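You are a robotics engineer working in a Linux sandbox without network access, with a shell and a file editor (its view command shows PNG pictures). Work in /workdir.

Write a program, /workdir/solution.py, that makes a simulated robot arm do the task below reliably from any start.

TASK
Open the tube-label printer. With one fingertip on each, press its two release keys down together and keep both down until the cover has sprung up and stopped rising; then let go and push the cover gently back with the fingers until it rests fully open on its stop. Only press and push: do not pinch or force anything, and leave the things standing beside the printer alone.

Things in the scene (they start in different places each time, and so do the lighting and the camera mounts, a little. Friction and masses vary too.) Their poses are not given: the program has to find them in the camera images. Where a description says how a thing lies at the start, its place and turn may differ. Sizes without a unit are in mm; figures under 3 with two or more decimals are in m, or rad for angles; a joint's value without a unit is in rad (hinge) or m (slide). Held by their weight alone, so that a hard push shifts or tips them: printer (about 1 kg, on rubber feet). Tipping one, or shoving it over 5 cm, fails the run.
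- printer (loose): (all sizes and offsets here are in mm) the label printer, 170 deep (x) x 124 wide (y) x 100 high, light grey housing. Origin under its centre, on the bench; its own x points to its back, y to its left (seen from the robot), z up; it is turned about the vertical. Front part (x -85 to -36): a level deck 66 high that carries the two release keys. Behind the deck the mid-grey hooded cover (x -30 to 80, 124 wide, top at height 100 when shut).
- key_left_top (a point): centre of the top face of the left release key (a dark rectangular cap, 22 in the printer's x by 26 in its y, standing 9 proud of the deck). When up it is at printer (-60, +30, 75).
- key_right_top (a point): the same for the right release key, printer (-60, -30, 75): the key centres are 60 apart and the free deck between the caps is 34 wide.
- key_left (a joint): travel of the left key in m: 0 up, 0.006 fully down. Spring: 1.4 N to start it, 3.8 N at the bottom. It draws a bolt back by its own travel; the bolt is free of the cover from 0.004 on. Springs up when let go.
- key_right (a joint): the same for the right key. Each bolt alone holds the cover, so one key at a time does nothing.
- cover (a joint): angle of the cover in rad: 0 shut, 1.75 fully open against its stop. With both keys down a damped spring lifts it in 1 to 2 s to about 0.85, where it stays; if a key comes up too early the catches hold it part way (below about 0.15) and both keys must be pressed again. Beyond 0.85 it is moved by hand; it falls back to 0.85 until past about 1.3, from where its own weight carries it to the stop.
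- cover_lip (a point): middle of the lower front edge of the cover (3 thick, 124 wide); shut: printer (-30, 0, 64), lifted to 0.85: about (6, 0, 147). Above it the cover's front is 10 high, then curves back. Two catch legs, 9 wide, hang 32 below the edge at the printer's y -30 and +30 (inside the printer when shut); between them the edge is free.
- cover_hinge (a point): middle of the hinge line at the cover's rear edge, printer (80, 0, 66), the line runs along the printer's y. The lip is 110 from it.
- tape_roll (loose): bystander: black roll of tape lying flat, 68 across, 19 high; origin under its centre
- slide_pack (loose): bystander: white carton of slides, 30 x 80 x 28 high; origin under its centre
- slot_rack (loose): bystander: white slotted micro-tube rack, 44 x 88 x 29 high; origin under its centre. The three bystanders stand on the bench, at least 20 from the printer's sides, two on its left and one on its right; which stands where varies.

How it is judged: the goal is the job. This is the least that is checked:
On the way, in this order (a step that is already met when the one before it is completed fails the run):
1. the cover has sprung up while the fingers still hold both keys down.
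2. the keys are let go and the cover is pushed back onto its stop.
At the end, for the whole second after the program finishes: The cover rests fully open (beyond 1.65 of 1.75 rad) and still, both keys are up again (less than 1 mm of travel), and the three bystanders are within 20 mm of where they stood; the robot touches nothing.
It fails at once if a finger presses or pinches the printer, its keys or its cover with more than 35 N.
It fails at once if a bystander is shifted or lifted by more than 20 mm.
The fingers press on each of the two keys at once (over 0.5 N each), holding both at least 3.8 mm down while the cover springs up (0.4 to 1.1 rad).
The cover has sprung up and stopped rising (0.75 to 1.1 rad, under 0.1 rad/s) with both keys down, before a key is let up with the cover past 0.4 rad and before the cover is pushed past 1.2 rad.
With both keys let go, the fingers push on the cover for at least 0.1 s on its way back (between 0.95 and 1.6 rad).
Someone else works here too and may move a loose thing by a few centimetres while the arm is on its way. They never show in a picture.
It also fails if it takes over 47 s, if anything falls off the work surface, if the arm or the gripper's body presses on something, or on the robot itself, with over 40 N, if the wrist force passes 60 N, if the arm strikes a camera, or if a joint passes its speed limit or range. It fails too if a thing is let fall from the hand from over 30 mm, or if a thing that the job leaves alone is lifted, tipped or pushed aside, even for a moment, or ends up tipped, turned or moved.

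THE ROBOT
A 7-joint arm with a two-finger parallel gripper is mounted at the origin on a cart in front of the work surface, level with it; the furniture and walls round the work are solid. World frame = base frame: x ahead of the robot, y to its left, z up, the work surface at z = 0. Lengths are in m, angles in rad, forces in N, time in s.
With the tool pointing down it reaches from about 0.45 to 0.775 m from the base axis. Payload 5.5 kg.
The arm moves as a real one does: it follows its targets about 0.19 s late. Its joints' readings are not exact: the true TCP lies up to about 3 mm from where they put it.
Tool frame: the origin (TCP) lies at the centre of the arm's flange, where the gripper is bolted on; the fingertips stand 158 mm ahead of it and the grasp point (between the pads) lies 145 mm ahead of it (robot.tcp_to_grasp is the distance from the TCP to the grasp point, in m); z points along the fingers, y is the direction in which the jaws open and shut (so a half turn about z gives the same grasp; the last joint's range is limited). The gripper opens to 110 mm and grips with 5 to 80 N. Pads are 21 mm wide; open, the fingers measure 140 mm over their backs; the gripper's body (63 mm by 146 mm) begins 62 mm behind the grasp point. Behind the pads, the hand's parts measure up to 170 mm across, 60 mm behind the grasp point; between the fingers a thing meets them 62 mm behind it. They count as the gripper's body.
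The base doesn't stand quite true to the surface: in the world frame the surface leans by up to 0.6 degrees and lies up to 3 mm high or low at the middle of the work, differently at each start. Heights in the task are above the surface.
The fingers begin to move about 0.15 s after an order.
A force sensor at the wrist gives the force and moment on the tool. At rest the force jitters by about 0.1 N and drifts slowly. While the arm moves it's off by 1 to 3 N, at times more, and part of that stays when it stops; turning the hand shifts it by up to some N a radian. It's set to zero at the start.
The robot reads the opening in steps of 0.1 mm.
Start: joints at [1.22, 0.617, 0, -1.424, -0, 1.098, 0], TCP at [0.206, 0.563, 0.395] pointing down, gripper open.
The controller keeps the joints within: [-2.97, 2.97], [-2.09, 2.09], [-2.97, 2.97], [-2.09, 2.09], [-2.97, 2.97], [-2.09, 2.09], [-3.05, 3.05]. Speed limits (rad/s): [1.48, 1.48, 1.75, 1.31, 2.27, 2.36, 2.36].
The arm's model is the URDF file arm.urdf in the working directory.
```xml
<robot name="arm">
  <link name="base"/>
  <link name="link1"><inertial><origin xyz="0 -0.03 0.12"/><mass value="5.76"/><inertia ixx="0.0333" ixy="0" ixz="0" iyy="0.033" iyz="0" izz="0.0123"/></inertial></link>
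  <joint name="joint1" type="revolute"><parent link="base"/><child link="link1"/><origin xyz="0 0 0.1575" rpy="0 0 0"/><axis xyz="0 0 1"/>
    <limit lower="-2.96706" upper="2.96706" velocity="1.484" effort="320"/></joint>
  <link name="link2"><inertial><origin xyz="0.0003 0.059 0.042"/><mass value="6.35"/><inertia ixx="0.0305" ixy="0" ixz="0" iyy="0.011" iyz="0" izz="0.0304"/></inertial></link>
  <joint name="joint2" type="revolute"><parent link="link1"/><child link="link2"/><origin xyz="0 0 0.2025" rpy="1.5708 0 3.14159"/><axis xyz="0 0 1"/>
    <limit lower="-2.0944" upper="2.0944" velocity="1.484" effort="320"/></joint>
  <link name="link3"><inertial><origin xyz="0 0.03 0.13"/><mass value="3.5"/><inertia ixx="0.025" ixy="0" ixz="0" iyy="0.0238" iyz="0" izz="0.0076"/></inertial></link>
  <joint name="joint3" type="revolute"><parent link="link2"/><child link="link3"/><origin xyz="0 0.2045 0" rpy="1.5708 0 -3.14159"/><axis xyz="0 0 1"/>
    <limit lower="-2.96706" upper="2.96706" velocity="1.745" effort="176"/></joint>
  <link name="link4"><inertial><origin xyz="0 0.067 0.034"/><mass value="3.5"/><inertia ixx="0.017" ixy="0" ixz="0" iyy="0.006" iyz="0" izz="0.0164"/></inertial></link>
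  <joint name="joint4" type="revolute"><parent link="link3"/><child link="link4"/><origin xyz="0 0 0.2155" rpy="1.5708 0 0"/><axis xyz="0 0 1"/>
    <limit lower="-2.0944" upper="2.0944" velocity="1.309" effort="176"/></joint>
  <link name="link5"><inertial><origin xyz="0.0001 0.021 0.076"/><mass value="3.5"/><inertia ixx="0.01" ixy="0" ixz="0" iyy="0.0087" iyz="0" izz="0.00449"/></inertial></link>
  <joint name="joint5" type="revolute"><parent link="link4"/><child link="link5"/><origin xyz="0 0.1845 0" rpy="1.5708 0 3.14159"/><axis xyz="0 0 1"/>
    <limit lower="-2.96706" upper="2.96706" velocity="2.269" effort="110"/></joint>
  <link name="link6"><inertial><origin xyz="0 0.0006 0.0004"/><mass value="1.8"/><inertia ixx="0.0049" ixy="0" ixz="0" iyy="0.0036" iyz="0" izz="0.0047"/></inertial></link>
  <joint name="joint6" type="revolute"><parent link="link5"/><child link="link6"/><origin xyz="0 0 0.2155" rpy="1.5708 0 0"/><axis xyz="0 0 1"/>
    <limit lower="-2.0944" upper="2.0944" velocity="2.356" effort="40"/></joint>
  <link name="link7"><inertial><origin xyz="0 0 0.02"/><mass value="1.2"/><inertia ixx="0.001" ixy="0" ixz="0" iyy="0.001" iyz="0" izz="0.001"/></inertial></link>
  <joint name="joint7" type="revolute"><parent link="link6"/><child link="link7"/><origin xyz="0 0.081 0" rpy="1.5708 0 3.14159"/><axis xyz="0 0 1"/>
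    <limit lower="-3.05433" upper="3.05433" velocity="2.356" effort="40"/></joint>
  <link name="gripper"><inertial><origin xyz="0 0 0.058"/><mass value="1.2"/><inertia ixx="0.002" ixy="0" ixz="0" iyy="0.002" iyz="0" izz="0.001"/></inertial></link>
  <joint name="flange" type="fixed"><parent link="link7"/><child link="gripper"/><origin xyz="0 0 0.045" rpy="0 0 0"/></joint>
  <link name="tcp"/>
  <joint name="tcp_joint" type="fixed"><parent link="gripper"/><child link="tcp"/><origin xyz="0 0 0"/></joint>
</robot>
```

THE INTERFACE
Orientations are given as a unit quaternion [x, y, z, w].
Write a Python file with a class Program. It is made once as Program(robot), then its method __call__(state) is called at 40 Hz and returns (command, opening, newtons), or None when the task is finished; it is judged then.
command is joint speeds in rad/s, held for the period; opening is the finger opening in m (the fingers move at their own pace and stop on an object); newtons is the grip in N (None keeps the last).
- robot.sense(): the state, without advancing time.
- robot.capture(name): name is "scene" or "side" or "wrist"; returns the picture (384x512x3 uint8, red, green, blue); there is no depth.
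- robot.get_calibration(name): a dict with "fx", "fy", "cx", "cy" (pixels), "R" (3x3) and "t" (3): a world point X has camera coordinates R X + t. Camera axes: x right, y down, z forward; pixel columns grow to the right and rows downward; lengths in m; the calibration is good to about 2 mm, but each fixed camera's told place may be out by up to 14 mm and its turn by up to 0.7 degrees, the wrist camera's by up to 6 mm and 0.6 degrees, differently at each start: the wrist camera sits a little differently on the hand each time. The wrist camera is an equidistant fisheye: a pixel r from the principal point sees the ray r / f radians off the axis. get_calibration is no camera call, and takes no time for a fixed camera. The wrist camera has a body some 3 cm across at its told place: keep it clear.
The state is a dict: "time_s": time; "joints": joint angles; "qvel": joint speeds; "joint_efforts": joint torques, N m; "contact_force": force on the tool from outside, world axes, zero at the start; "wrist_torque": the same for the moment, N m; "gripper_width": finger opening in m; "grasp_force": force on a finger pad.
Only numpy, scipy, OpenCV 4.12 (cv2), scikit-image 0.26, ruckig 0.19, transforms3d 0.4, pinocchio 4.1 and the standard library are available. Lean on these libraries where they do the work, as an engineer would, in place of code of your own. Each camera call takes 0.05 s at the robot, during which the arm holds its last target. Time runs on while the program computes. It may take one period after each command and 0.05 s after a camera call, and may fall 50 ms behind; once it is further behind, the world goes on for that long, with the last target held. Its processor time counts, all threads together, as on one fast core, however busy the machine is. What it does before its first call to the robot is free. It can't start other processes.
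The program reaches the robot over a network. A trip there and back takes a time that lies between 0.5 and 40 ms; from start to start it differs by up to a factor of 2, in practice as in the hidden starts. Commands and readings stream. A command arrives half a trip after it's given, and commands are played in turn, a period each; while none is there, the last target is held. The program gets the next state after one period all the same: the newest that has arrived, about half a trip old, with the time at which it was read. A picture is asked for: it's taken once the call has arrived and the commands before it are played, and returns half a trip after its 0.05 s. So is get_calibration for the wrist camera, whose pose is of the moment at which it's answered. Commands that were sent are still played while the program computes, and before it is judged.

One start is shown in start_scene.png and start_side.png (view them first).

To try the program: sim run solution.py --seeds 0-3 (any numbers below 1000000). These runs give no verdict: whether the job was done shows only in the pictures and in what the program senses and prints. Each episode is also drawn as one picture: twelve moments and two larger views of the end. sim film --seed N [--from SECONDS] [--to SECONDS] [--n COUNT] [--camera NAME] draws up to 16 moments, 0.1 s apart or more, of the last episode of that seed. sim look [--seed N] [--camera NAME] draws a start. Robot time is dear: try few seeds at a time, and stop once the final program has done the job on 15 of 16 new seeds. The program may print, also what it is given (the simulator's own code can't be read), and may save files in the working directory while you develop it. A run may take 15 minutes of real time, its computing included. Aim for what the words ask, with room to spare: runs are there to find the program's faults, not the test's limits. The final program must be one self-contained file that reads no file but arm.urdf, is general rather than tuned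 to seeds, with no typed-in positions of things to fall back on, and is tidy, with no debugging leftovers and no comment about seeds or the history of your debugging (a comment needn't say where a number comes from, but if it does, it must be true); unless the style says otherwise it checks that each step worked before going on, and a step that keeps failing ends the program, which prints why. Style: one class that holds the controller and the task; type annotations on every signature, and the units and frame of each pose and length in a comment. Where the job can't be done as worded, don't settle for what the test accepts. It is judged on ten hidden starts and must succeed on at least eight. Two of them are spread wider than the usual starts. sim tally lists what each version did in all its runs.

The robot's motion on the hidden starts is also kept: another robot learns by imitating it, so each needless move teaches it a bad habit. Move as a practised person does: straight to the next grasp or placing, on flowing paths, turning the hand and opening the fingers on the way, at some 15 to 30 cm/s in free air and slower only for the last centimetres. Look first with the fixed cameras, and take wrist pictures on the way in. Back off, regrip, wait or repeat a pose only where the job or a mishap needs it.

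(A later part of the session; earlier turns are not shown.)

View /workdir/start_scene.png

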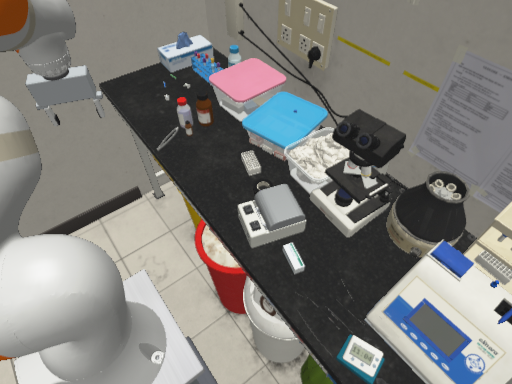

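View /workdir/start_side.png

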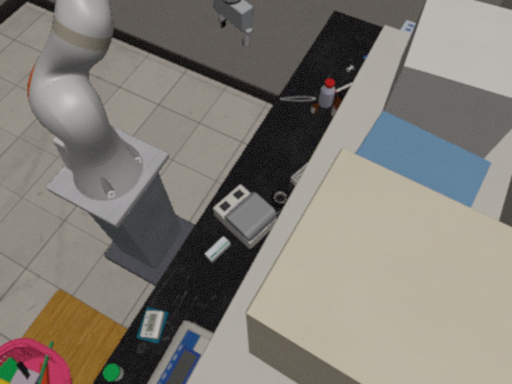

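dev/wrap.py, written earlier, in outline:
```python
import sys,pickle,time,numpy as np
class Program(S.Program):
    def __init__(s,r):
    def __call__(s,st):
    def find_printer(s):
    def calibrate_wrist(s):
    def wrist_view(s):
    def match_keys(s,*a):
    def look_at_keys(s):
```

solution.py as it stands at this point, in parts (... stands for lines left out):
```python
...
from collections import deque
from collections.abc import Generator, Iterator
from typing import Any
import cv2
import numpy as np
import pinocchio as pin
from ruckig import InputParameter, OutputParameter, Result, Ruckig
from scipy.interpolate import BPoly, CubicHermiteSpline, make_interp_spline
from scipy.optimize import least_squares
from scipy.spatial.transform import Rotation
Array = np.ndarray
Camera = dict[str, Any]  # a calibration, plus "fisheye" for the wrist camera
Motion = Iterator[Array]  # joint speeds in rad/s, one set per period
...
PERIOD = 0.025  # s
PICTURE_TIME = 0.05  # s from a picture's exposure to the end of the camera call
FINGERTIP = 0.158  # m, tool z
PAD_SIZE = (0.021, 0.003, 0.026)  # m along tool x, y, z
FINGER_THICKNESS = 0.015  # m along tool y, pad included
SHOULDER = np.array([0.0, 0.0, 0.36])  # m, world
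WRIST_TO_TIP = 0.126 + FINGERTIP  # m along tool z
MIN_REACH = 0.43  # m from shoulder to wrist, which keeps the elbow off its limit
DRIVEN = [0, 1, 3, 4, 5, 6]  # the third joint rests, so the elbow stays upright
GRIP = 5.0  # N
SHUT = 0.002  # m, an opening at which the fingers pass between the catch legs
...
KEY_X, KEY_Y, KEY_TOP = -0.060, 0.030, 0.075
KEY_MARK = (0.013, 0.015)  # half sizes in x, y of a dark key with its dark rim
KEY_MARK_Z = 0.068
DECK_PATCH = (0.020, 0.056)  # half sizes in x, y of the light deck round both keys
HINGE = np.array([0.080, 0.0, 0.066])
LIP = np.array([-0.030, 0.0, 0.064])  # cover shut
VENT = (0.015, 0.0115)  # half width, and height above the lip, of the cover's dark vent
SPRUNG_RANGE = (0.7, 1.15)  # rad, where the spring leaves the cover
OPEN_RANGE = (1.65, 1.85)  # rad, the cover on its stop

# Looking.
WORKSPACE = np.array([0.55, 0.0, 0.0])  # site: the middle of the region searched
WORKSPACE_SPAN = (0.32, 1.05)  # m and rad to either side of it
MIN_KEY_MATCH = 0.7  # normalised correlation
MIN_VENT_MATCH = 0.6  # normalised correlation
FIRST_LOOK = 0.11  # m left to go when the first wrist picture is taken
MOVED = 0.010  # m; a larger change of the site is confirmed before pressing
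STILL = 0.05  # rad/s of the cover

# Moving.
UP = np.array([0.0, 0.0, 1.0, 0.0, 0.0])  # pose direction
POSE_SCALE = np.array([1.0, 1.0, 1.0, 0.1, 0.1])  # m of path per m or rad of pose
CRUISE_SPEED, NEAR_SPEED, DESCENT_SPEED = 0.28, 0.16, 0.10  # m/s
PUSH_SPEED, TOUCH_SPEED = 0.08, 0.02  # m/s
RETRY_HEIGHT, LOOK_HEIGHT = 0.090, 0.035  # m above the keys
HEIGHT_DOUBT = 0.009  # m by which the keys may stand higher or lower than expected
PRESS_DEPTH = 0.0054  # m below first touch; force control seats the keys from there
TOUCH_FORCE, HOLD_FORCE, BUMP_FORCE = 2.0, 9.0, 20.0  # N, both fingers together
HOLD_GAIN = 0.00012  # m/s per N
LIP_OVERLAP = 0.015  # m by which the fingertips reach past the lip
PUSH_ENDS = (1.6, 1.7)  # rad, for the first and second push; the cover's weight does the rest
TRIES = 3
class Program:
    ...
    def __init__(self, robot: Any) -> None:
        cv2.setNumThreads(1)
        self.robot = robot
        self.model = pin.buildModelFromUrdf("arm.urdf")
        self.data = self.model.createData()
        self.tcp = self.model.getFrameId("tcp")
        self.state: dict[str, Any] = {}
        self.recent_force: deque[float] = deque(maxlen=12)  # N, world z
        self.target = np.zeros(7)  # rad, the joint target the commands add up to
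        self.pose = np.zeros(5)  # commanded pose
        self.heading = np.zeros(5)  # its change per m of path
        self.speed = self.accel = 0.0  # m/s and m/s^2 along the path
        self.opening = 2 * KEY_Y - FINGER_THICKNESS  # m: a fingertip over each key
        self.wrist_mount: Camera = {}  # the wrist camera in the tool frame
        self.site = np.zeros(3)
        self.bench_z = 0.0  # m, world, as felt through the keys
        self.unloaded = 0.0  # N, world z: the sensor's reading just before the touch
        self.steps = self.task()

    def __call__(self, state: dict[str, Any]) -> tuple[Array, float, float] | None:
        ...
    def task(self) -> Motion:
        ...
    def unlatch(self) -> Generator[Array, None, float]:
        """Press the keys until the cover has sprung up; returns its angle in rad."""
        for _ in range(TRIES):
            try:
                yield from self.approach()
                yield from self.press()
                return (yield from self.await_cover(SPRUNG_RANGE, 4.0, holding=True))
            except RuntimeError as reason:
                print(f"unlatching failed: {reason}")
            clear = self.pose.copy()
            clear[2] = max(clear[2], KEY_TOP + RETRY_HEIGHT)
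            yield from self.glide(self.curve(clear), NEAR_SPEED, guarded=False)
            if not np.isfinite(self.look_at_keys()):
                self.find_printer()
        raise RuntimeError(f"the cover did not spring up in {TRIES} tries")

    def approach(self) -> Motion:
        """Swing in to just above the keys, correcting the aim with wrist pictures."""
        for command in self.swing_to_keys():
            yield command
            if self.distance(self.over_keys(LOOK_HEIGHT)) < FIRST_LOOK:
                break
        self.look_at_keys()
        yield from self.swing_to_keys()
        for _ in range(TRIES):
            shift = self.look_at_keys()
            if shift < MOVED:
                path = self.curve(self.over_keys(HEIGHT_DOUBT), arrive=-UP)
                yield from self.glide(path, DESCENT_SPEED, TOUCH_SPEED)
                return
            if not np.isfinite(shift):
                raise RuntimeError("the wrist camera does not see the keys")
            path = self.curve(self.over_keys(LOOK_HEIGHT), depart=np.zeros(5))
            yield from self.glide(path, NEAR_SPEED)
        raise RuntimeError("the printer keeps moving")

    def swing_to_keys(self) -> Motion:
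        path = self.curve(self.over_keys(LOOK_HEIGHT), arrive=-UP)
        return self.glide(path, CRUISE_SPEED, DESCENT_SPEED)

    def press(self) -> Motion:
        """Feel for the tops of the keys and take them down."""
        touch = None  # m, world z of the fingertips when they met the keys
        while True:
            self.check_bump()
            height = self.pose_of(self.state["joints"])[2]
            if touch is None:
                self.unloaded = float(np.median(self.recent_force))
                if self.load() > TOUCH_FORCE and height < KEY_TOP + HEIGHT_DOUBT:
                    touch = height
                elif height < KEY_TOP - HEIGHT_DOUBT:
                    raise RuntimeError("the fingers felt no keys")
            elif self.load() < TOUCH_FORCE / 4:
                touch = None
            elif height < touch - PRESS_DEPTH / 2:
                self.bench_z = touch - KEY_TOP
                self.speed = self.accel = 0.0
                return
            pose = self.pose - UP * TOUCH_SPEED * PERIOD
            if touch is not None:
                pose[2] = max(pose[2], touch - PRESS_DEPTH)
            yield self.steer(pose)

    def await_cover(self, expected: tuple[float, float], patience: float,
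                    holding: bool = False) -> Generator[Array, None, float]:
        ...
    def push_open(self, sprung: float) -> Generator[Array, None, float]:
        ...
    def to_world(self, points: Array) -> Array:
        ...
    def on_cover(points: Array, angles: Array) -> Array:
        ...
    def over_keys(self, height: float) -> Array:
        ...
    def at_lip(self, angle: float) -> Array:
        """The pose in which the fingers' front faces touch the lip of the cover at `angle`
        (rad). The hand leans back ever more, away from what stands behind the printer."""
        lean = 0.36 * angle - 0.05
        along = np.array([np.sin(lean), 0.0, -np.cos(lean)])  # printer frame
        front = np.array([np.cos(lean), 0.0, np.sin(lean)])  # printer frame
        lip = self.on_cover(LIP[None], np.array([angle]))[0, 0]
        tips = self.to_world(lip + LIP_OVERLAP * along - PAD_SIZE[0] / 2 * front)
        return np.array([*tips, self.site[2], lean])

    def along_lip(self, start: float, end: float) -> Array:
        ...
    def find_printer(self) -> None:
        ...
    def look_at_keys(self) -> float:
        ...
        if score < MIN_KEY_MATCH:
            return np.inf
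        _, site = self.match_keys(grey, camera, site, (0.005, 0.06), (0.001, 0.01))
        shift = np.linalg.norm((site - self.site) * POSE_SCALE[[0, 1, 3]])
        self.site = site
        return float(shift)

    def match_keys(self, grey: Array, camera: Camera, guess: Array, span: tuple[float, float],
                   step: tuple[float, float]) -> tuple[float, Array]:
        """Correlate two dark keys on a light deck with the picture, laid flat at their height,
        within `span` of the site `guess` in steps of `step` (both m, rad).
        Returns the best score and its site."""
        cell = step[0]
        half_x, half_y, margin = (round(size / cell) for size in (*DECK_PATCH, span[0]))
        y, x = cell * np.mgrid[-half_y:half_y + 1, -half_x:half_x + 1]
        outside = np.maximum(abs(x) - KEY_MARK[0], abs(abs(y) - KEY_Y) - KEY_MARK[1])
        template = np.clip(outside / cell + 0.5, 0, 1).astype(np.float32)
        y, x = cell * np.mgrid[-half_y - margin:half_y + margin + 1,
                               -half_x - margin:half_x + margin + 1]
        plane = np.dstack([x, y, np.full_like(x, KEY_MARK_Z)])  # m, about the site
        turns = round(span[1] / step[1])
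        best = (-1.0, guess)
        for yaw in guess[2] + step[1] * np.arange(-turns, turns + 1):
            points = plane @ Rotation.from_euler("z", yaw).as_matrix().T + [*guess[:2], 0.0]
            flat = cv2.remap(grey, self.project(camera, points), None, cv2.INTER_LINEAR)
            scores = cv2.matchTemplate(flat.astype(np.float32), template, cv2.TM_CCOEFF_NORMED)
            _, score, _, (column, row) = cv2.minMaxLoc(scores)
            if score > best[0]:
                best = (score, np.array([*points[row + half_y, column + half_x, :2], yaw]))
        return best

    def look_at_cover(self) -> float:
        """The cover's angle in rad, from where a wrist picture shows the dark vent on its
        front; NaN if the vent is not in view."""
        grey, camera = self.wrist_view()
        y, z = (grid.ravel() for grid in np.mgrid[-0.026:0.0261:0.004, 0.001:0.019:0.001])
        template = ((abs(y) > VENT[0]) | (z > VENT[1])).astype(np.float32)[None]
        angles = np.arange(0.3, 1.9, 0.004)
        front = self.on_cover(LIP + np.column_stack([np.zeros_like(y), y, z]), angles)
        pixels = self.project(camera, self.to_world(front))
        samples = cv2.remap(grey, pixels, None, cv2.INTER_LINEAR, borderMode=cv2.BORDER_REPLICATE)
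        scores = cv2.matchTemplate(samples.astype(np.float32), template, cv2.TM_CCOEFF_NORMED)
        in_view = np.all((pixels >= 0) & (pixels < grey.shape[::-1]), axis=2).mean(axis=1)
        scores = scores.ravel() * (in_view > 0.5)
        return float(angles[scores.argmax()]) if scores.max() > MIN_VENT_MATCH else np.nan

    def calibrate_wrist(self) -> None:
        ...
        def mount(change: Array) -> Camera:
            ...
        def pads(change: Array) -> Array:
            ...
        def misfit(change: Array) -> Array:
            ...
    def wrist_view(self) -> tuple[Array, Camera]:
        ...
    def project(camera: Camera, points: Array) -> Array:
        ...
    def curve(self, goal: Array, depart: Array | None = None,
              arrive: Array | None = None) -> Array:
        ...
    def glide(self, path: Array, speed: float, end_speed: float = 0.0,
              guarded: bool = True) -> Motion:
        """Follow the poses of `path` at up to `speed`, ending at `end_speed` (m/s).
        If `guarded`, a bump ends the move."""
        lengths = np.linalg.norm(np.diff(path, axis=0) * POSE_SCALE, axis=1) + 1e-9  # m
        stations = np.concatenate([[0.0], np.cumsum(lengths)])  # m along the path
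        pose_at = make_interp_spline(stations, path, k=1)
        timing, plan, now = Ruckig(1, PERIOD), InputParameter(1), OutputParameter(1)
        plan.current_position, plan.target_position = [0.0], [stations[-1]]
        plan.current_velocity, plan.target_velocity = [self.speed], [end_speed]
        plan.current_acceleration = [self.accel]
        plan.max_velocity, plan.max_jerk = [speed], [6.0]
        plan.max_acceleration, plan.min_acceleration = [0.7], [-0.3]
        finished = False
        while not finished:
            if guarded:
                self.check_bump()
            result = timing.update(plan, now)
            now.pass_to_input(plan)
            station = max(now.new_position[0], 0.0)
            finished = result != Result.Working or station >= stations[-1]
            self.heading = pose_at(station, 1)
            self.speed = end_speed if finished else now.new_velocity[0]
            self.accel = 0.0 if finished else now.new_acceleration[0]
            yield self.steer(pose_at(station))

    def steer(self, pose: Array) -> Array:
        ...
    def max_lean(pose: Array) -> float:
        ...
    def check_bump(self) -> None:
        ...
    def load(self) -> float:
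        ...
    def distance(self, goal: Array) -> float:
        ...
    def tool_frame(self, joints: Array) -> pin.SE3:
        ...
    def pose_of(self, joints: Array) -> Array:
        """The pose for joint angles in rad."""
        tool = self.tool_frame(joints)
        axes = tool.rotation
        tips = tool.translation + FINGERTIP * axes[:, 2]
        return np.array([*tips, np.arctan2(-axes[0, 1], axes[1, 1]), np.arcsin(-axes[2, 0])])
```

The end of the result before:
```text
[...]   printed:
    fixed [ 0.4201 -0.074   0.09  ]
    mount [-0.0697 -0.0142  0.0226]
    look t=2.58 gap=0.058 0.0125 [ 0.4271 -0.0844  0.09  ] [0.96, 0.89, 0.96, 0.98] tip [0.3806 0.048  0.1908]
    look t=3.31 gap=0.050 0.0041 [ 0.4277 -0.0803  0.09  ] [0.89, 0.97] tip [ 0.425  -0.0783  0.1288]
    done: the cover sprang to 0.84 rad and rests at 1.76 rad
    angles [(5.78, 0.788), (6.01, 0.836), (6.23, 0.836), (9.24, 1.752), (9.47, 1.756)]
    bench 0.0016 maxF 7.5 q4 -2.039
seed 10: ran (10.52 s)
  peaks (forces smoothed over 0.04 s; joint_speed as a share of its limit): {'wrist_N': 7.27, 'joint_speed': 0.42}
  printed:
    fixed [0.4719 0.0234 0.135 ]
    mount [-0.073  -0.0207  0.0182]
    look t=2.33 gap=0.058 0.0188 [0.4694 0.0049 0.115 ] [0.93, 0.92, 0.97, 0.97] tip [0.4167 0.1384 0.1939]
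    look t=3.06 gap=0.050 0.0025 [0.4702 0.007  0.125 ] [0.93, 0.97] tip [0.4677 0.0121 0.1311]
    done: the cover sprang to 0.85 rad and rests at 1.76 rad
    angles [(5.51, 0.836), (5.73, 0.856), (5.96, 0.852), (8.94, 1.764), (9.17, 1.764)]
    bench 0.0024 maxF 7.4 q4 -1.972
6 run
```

```bash
cd /workdir; ls pics; python - <<'E'
import cv2,numpy as np,glob
rows=[]
for s in (5,6,7,8,9,10):
    f=sorted(glob.glob(f'pics/film_*_{s}.png'))[-1]; im=cv2.imread(f)
    fr=[im[(k//4)*225:(k//4+1)*225,(k%4)*300:(k%4+1)*300][70:190,100:230] for k in (0,1,2,3,11)]
    fr+=[cv2.absdiff(fr[0],fr[4])]
    rows.append(cv2.resize(np.hstack(fr),None,fx=2.2,fy=2.2,interpolation=cv2.INTER_CUBIC))
cv2.imwrite('dev/m.png',np.vstack(rows))
E
```

View /workdir/dev/m.png

```text
film_12_10.png
film_12_5.png
film_12_6.png
film_12_7.png
film_12_8.png
film_12_9.png
film_2_0.png
film_6_1.png
film_6_2.png
film_6_3.png
film_6_4.png
look_1.png
look_2.png
look_3.png
look_4.png
look_5.png
look_6.png
look_7.png
part_0_3.png
```

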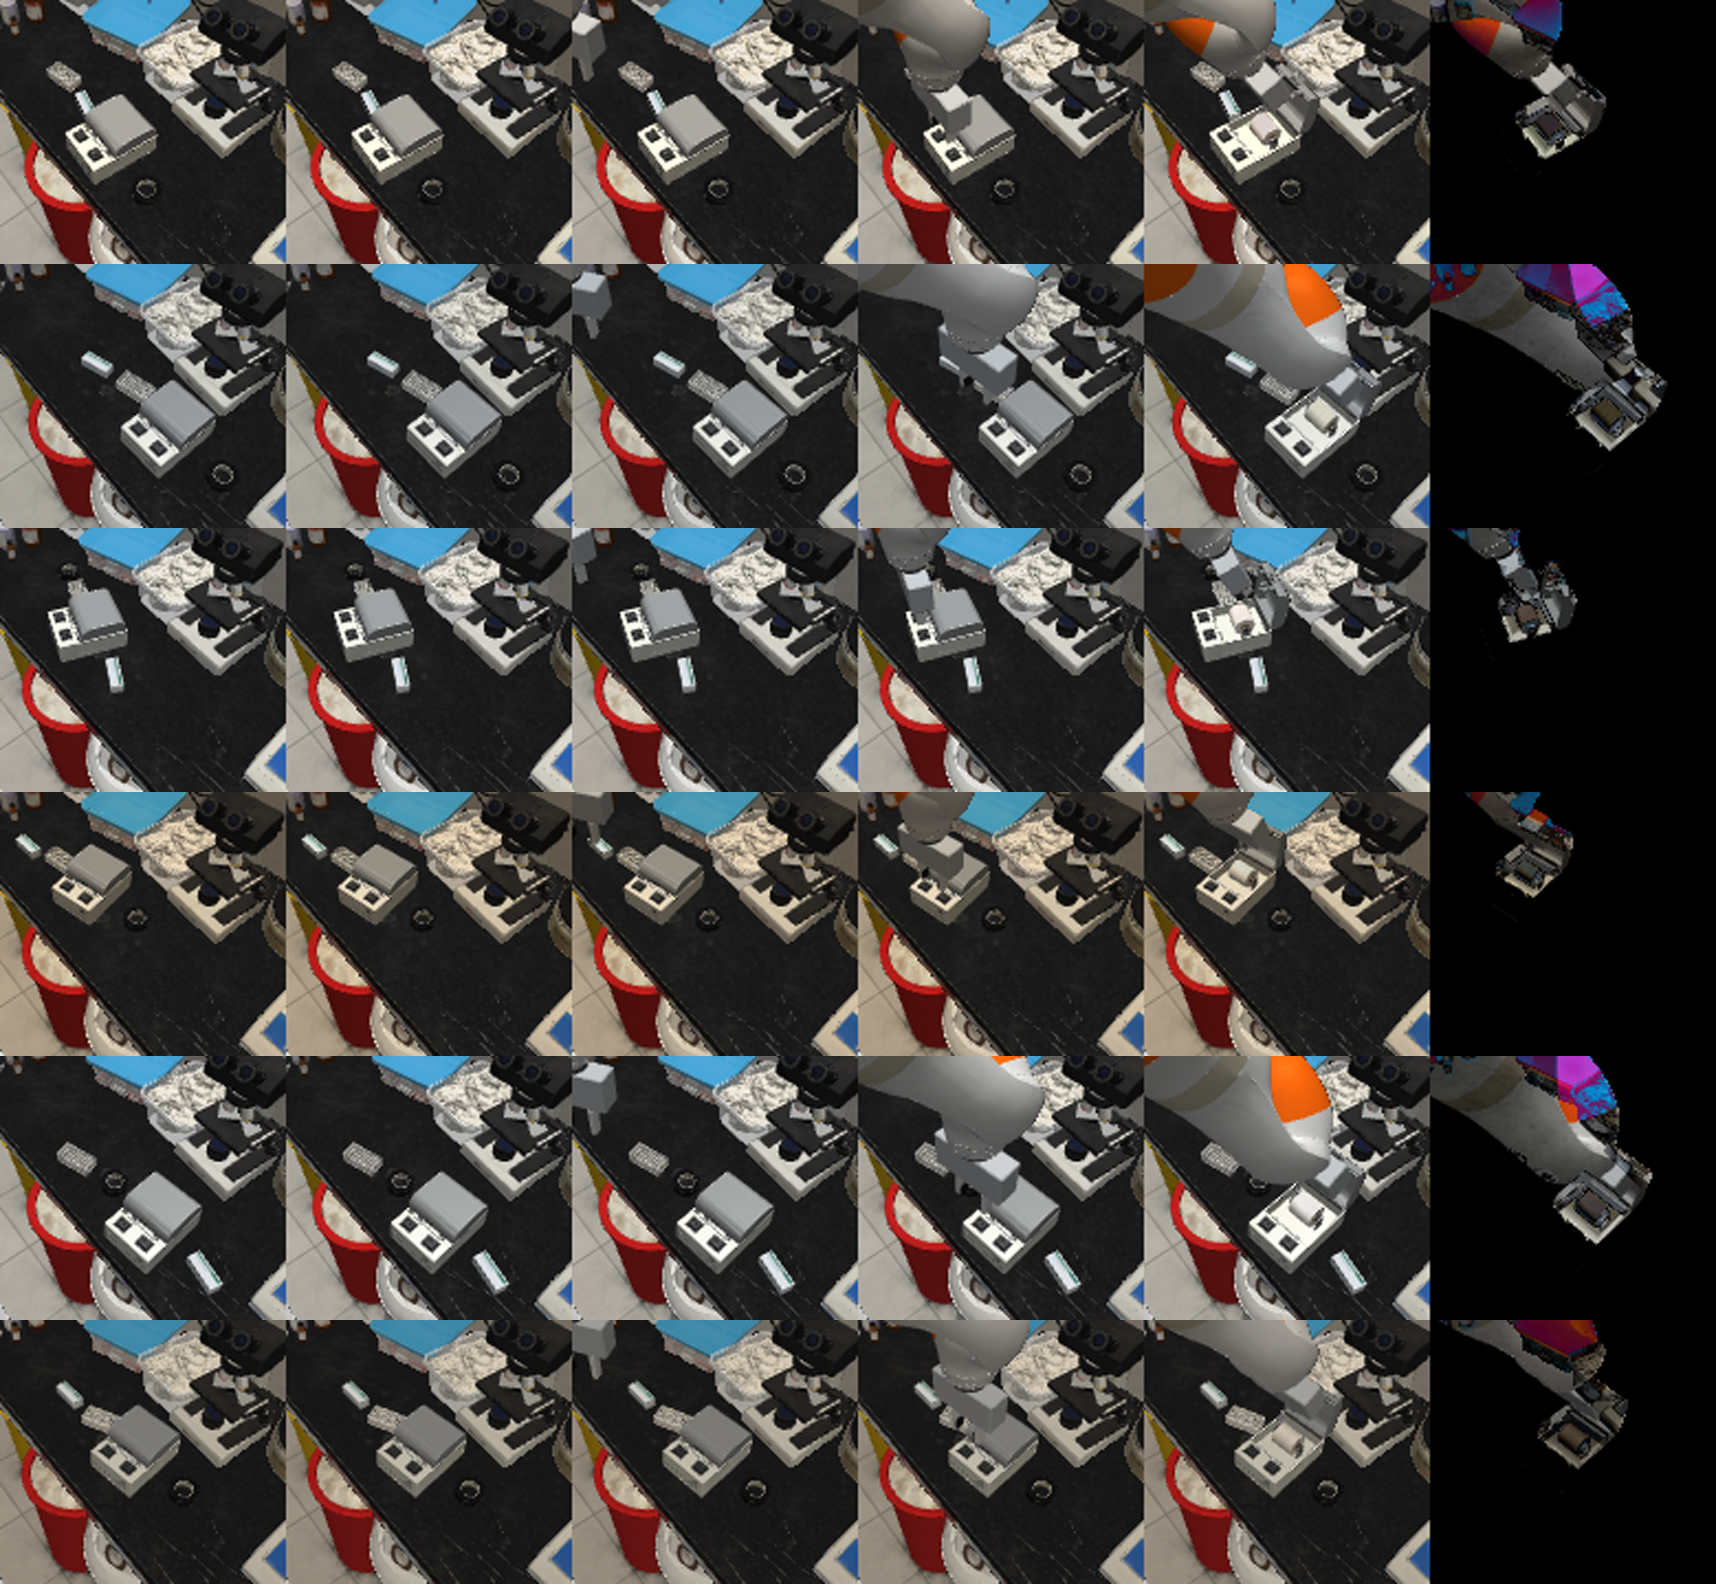

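```bash
cd /workdir; python - <<'E'
s=open('solution.py').read()
s=s.replace('''                yield from self.glide(path, DESCENT_SPEED, TOUCH_SPEED)
                return
''','''                yield from self.glide(path, DESCENT_SPEED, TOUCH_SPEED)
                self.check_keys_below()
                return
''')
s=s.replace("self.curve(clear), NEAR","self.curve(clear, depart=UP), NEAR")
s=s.replace('''    def match_keys(''','''    def check_keys_below(self) -> None:
        """Fail the step unless the keys, by now half hidden by the fingers, are at the site."""
        score, _ = self.match_keys(*self.wrist_view(), self.site, (0.006, 0.0), (0.002, 0.01))
        if score < MIN_HIDDEN_KEY_MATCH:
            raise RuntimeError("the keys are no longer under the fingers")

    def match_keys(''')
s=s.replace('''MIN_VENT_MATCH =''','''MIN_HIDDEN_KEY_MATCH = 0.5  # normalised correlation
MIN_VENT_MATCH =''')
open('solution.py','w').write(s)
E
cat >> dev/wrap.py <<'E'
    def check_keys_below(s):
        try: super().check_keys_below()
        finally: print('below',s.sc,'tip',s.pose_of(s.state['joints'])[:3]); s.sc=[]
E
for m in A B C D; do cat > dev/inj$m.py <<E
import sys; sys.path.insert(0,'/workdir/dev'); import wrap, numpy as np
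M='$m'
class Program(wrap.Program):
    n=0
    def find_printer(s):
        super().find_printer()
        if M=='C' and s.n==0: s.site=s.site+[.035,.035,-.2]
    def look_at_keys(s):
        r=super().look_at_keys(); s.n+=1
        if M=='A' and s.n==1: s.site=s.site+[.035,-.02,.15]
        if M=='D' and s.n==1: s.site=s.site+[-.025,.03,0]
        if M=='B' and s.n==2: s.site=s.site+[0,.022,0]
        return r
E
done
sim run dev/injA.py --seeds 11; sim run dev/injB.py --seeds 12; sim run dev/injC.py --seeds 13; sim run dev/injD.py --seeds 9
```

```text
seed 11: ran (11.62 s)
  peaks (forces smoothed over 0.04 s; joint_speed as a share of its limit): {'wrist_N': 9.23, 'joint_speed': 0.45}
  printed:
    fixed [ 0.431  0.035 -0.27 ]
    mount [-0.0746 -0.0146  0.0187]
    look t=2.25 gap=0.058 0.0041 [ 0.4344  0.0361 -0.29  ] [0.93, 0.97, 0.97, 0.97] tip [0.3821 0.1531 0.1953]
    look t=3.06 gap=0.050 0.0422 [ 0.4362  0.0382 -0.28  ] [0.74, 0.78] tip [0.4646 0.0216 0.1305]
    look t=3.71 gap=0.050 0.0014 [ 0.4355  0.0394 -0.28  ] [0.74, 0.82] tip [0.4402 0.0357 0.11  ]
    below [0.79] tip [0.4358 0.0392 0.0923]
    done: the cover sprang to 0.82 rad and rests at 1.74 rad
    angles [(6.59, 0.764), (6.82, 0.824), (7.04, 0.824), (10.04, 1.74), (10.27, 1.744)]
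    bench -0.0023 maxF 9.5 q4 -2.039
seed 11 drawn, picture: /workdir/pics/film_13_11.png
1 run
seed 12: ran (12.49 s)
  peaks (forces smoothed over 0.04 s; joint_speed as a share of its limit): {'wrist_N': 7.64, 'joint_speed': 0.42}
  printed:
    fixed [ 0.4209  0.1199 -0.045 ]
    mount [-0.0675 -0.0172  0.0249]
    look t=1.98 gap=0.050 0.0054 [ 0.425   0.1217 -0.075 ] [0.93, 0.92, 0.94, 0.98] tip [0.3694 0.229  0.198 ]
    look t=2.65 gap=0.050 0.0014 [ 0.426   0.1216 -0.065 ] [0.93, 0.99] tip [0.4222 0.127  0.1312]
    below [0.16] tip [0.4259 0.14   0.0904]
    unlatching failed: the keys are no longer under the fingers
    look t=4.20 gap=0.058 0.0211 [ 0.4256  0.1226 -0.075 ] [0.95, 0.98] tip [0.4262 0.1436 0.1598]
    look t=4.28 gap=0.050 0.0 [ 0.4256  0.1226 -0.075 ] [0.97, 0.99] tip [0.4261 0.1437 0.1626]
    look t=4.91 gap=0.050 0.0017 [ 0.4266  0.1215 -0.065 ] [0.88, 0.94] tip [0.426  0.1268 0.1312]
    below [0.79] tip [0.4264 0.1219 0.0918]
    done: the cover sprang to 0.83 rad and rests at 1.75 rad
    angles [(7.46, 0.772), (7.68, 0.832), (7.91, 0.832), (10.91, 1.752), (11.13, 1.752)]
    bench 0.0014 maxF 8.0 q4 -2.026
seed 12 drawn, picture: /workdir/pics/film_14_12.png
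1 run
seed 13: ran (10.03 s)
  peaks (forces smoothed over 0.04 s; joint_speed as a share of its limit): {'wrist_N': 7.36, 'joint_speed': 0.33}
  printed:
    fixed [ 0.4595  0.221  -0.09  ]
    mount [-0.0698 -0.0136  0.0235]
    look t=1.75 gap=0.050 0.0524 [ 0.4673  0.2171 -0.07  ] [0.94, 0.94, 0.96, 0.98] tip [0.4137 0.3434 0.2022]
    look t=2.50 gap=0.050 0.0014 [ 0.4674  0.2181 -0.08  ] [0.88, 0.94] tip [0.4678 0.224  0.1302]
    below [0.79] tip [0.4674 0.2179 0.0928]
    done: the cover sprang to 0.84 rad and rests at 1.76 rad
    angles [(5.03, 0.792), (5.26, 0.844), (5.48, 0.844), (8.46, 1.764), (8.68, 1.764)]
    bench 0.0017 maxF 7.6 q4 -1.809
seed 13 drawn, picture: /workdir/pics/film_15_13.png
1 run
seed 9: ran (11.44 s)
  peaks (forces smoothed over 0.04 s; joint_speed as a share of its limit): {'wrist_N': 9.41, 'joint_speed': 0.47}
  printed:
    fixed [ 0.4201 -0.074   0.09  ]
    mount [-0.0697 -0.0142  0.0226]
    look t=2.58 gap=0.058 0.0125 [ 0.4271 -0.0844  0.09  ] [0.96, 0.89, 0.96, 0.98] tip [0.3806 0.048  0.1908]
    look t=3.11 gap=0.050 0.0356 [ 0.4265 -0.0803  0.09  ] [0.9, 0.99] tip [ 0.4025 -0.0452  0.1372]
    look t=3.71 gap=0.050 0.001 [ 0.4275 -0.0802  0.09  ] [0.83, 0.87] tip [ 0.4232 -0.0768  0.1099]
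    below [0.79] tip [ 0.4273 -0.0802  0.0922]
    done: the cover sprang to 0.84 rad and rests at 1.76 rad
    angles [(6.41, 0.8), (6.64, 0.836), (6.87, 0.836), (9.87, 1.756), (10.09, 1.76)]
    bench 0.0012 maxF 9.5 q4 -2.039
seed 9 drawn, picture: /workdir/pics/film_16_9.png
1 run
```

```bash
cd /workdir; python - <<'E'
s=open('solution.py').read()
for a,b in [
("self.site = np.zeros(3)\n","self.site = np.zeros(3)  # latest estimate of the site (m, rad; world)\n"),
("# commanded pose\n","# commanded pose (m, rad; world)\n"),
("lean = 0.36 * angle - 0.05\n","lean = 0.36 * angle - 0.05  # rad\n"),
("np.array([angle]))[0, 0]\n","np.array([angle]))[0, 0]  # m, printer frame\n"),
("PAD_SIZE[0] / 2 * front)\n","PAD_SIZE[0] / 2 * front)  # m, world\n"),
("[speed], [6.0]\n","[speed], [6.0]  # m/s, m/s^3\n"),
("[0.7], [-0.3]\n","[0.7], [-0.3]  # m/s^2\n"),
("clear = self.pose.copy()\n","clear = self.pose.copy()  # pose straight above the present one\n"),
('''["joints"])[2]\n''','''["joints"])[2]  # m, world z of the fingertips\n'''),
("        y, z = (grid.ravel()","        # A patch of the cover's front, in m: printer y, and height above the lip.\n        y, z = (grid.ravel()"),
("angles = np.arange(0.3, 1.9, 0.004)\n","angles = np.arange(0.3, 1.9, 0.004)  # rad\n"),
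("cell = step[0]\n","cell = step[0]  # m\n"),
("tips = tool.translation + FINGERTIP * axes[:, 2]\n","tips = tool.translation + FINGERTIP * axes[:, 2]  # m, world\n"),
("    def swing_to_keys(self) -> Motion:\n",'    def swing_to_keys(self) -> Motion:\n        """The move that ends LOOK_HEIGHT above the keys, heading down."""\n'),
]:
    assert s.count(a)==1,a
    s=s.replace(a,b)
open('solution.py','w').write(s)
E
awk 'length>100' solution.py; sim run solution.py --seeds 100-107 | grep -v drawn
```

```text
seed 100: ran (10.57 s)
  peaks (forces smoothed over 0.04 s; joint_speed as a share of its limit): {'wrist_N': 7.38, 'joint_speed': 0.42}
  printed:
    done: the cover sprang to 0.83 rad and rests at 1.74 rad
seed 101: ran (10.69 s)
  peaks (forces smoothed over 0.04 s; joint_speed as a share of its limit): {'wrist_N': 9.04, 'joint_speed': 0.45}
  printed:
    done: the cover sprang to 0.82 rad and rests at 1.75 rad
seed 102: ran (10.49 s)
  peaks (forces smoothed over 0.04 s; joint_speed as a share of its limit): {'wrist_N': 8.13, 'joint_speed': 0.41}
  printed:
    done: the cover sprang to 0.84 rad and rests at 1.76 rad
seed 103: ran (10.93 s)
  peaks (forces smoothed over 0.04 s; joint_speed as a share of its limit): {'wrist_N': 7.16, 'joint_speed': 0.46}
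  printed:
    done: the cover sprang to 0.83 rad and rests at 1.75 rad
seed 104: ran (10.57 s)
  peaks (forces smoothed over 0.04 s; joint_speed as a share of its limit): {'wrist_N': 7.36, 'joint_speed': 0.41}
  printed:
    done: the cover sprang to 0.84 rad and rests at 1.76 rad
seed 105: ran (9.76 s)
  peaks (forces smoothed over 0.04 s; joint_speed as a share of its limit): {'wrist_N': 7.19, 'joint_speed': 0.35}
  printed:
    done: the cover sprang to 0.85 rad and rests at 1.76 rad
seed 106: ran (10.99 s)
  peaks (forces smoothed over 0.04 s; joint_speed as a share of its limit): {'wrist_N': 7.2, 'joint_speed': 0.46}
  printed:
    done: the cover sprang to 0.82 rad and rests at 1.75 rad
seed 107: ran (10.49 s)
  peaks (forces smoothed over 0.04 s; joint_speed as a share of its limit): {'wrist_N': 9.32, 'joint_speed': 0.44}
  printed:
    done: the cover sprang to 0.84 rad and rests at 1.76 rad
8 run
```

```bash
cd /workdir; sim run solution.py --seeds 5000-5007 | grep -v drawn; python - <<'E'
import cv2,numpy as np,glob
T=[];Dd=[]
for s in [*range(100,108),*range(5000,5008)]:
    im=cv2.imread(glob.glob(f'pics/film_*_{s}.png')[0])
    fr=[im[(k//4)*225:(k//4+1)*225,(k%4)*300:(k%4+1)*300][65:195,100:230] for k in (0,11)]
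    w=cv2.resize(im[675:,:600],(347,260),interpolation=cv2.INTER_AREA); cv2.putText(w,str(s),(5,250),0,.8,(0,255,255),2)
    T.append(np.hstack([w,np.vstack([fr[0],cv2.absdiff(*fr)])]))
cv2.imwrite('dev/m.png',np.vstack([np.hstack(T[i:i+4]) for i in range(0,16,4)]))
E
sim tally
```

View /workdir/dev/m.png

```text
seed 5000: ran (10.68 s)
  peaks (forces smoothed over 0.04 s; joint_speed as a share of its limit): {'wrist_N': 7.14, 'joint_speed': 0.43}
  printed:
    done: the cover sprang to 0.84 rad and rests at 1.76 rad
seed 5001: ran (10.33 s, 0.05 s of it while the program computed)
  peaks (forces smoothed over 0.04 s; joint_speed as a share of its limit): {'wrist_N': 9.35, 'joint_speed': 0.43}
  printed:
    done: the cover sprang to 0.84 rad and rests at 1.76 rad
seed 5002: ran (10.42 s)
  peaks (forces smoothed over 0.04 s; joint_speed as a share of its limit): {'wrist_N': 9.49, 'joint_speed': 0.4}
  printed:
    done: the cover sprang to 0.85 rad and rests at 1.76 rad
seed 5003: ran (10.56 s)
  peaks (forces smoothed over 0.04 s; joint_speed as a share of its limit): {'wrist_N': 7.31, 'joint_speed': 0.46}
  printed:
    done: the cover sprang to 0.85 rad and rests at 1.76 rad
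seed 5004: ran (10.13 s)
  peaks (forces smoothed over 0.04 s; joint_speed as a share of its limit): {'wrist_N': 7.15, 'joint_speed': 0.36}
  printed:
    done: the cover sprang to 0.83 rad and rests at 1.75 rad
seed 5005: ran (10.51 s)
  peaks (forces smoothed over 0.04 s; joint_speed as a share of its limit): {'wrist_N': 7.34, 'joint_speed': 0.44}
  printed:
    done: the cover sprang to 0.84 rad and rests at 1.76 rad
seed 5006: ran (10.66 s)
  peaks (forces smoothed over 0.04 s; joint_speed as a share of its limit): {'wrist_N': 7.22, 'joint_speed': 0.47}
  printed:
    done: the cover sprang to 0.83 rad and rests at 1.75 rad
seed 5007: ran (10.46 s)
  peaks (forces smoothed over 0.04 s; joint_speed as a share of its limit): {'wrist_N': 9.5, 'joint_speed': 0.46}
  printed:
    a finger pad was not made out: using the wrist camera's told pose
    done: the cover sprang to 0.86 rad and rests at 1.77 rad
8 run
version 1, dev/probe.py: 1 runs, on seeds 0; peak wrist force 0 N, highest fall 0 mm, largest shift of a thing to be left alone 0 mm
version 2, dev/proto.py: 1 runs, on seeds 0; peak wrist force 27 N, highest fall 0 mm, largest shift of a thing to be left alone 0 mm
version 3, dev/wrap.py: 4 runs, on seeds 1-4; peak wrist force 8 N, highest fall 0 mm, largest shift of a thing to be left alone 0 mm
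version 4, dev/wrap.py: 6 runs, on seeds 5-10; peak wrist force 9 N, highest fall 0 mm, largest shift of a thing to be left alone 0 mm
version 5, dev/injA.py: 1 runs, on seeds 11; peak wrist force 9 N, highest fall 0 mm, largest shift of a thing to be left alone 0 mm
version 6, dev/injB.py: 1 runs, on seeds 12; peak wrist force 8 N, highest fall 0 mm, largest shift of a thing to be left alone 0 mm
version 7, dev/injC.py: 1 runs, on seeds 13; peak wrist force 7 N, highest fall 0 mm, largest shift of a thing to be left alone 0 mm
version 8, dev/injD.py: 1 runs, on seeds 9; peak wrist force 9 N, highest fall 0 mm, largest shift of a thing to be left alone 0 mm
version 9, solution.py as it stands: 16 runs, on seeds 100-107,5000-5007; peak wrist force 10 N, highest fall 0 mm, largest shift of a thing to be left alone 0 mm
```

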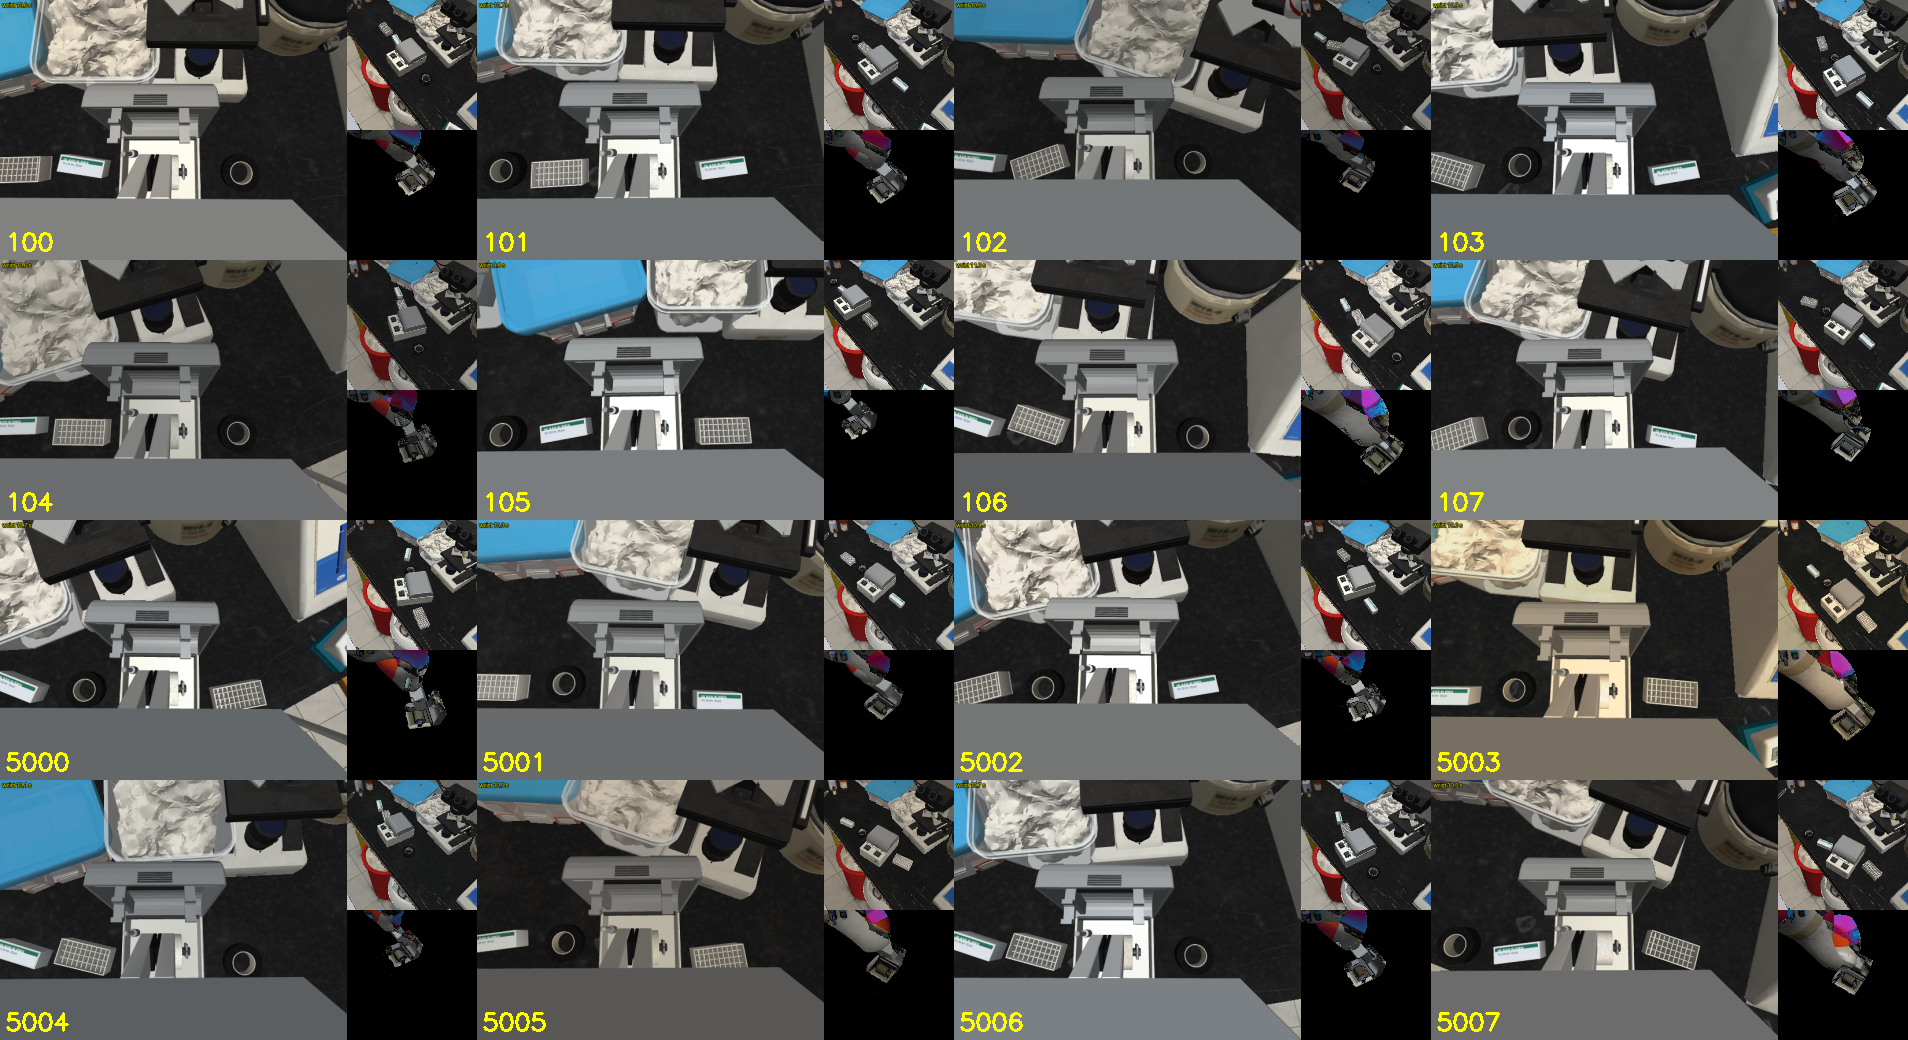

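```bash
cd /workdir; f=$(sim look --seed 5007 --camera wrist | awk '{print $2}'); python - $f <<'E'
import cv2,sys,numpy as np
im=cv2.imread(sys.argv[1]); v=im.max(2); o=[im[180:350]]
for c in((100,275),(362,280)):
    b,l=np.percentile(cv2.getRectSubPix(v,(90,110),c),[3,90]); print(b,l); o.append(cv2.cvtColor((v<b+.22*(l-b)).astype('u1')*255,cv2.COLOR_GRAY2BGR)[180:350])
cv2.imwrite('dev/m.png',cv2.resize(np.vstack(o),None,fx=2,fy=2))
E
```

View /workdir/dev/m.png

```text
6.0 161.0
26.0 156.0
```

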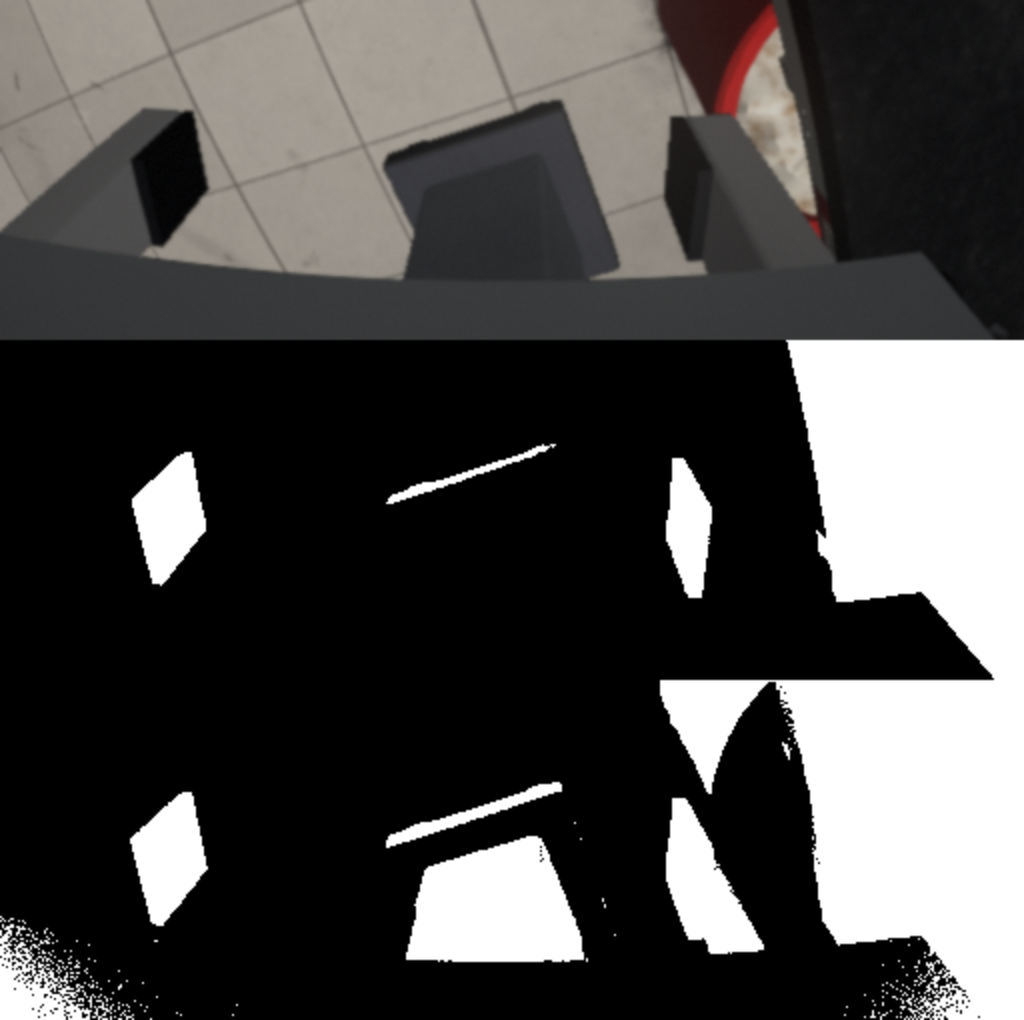

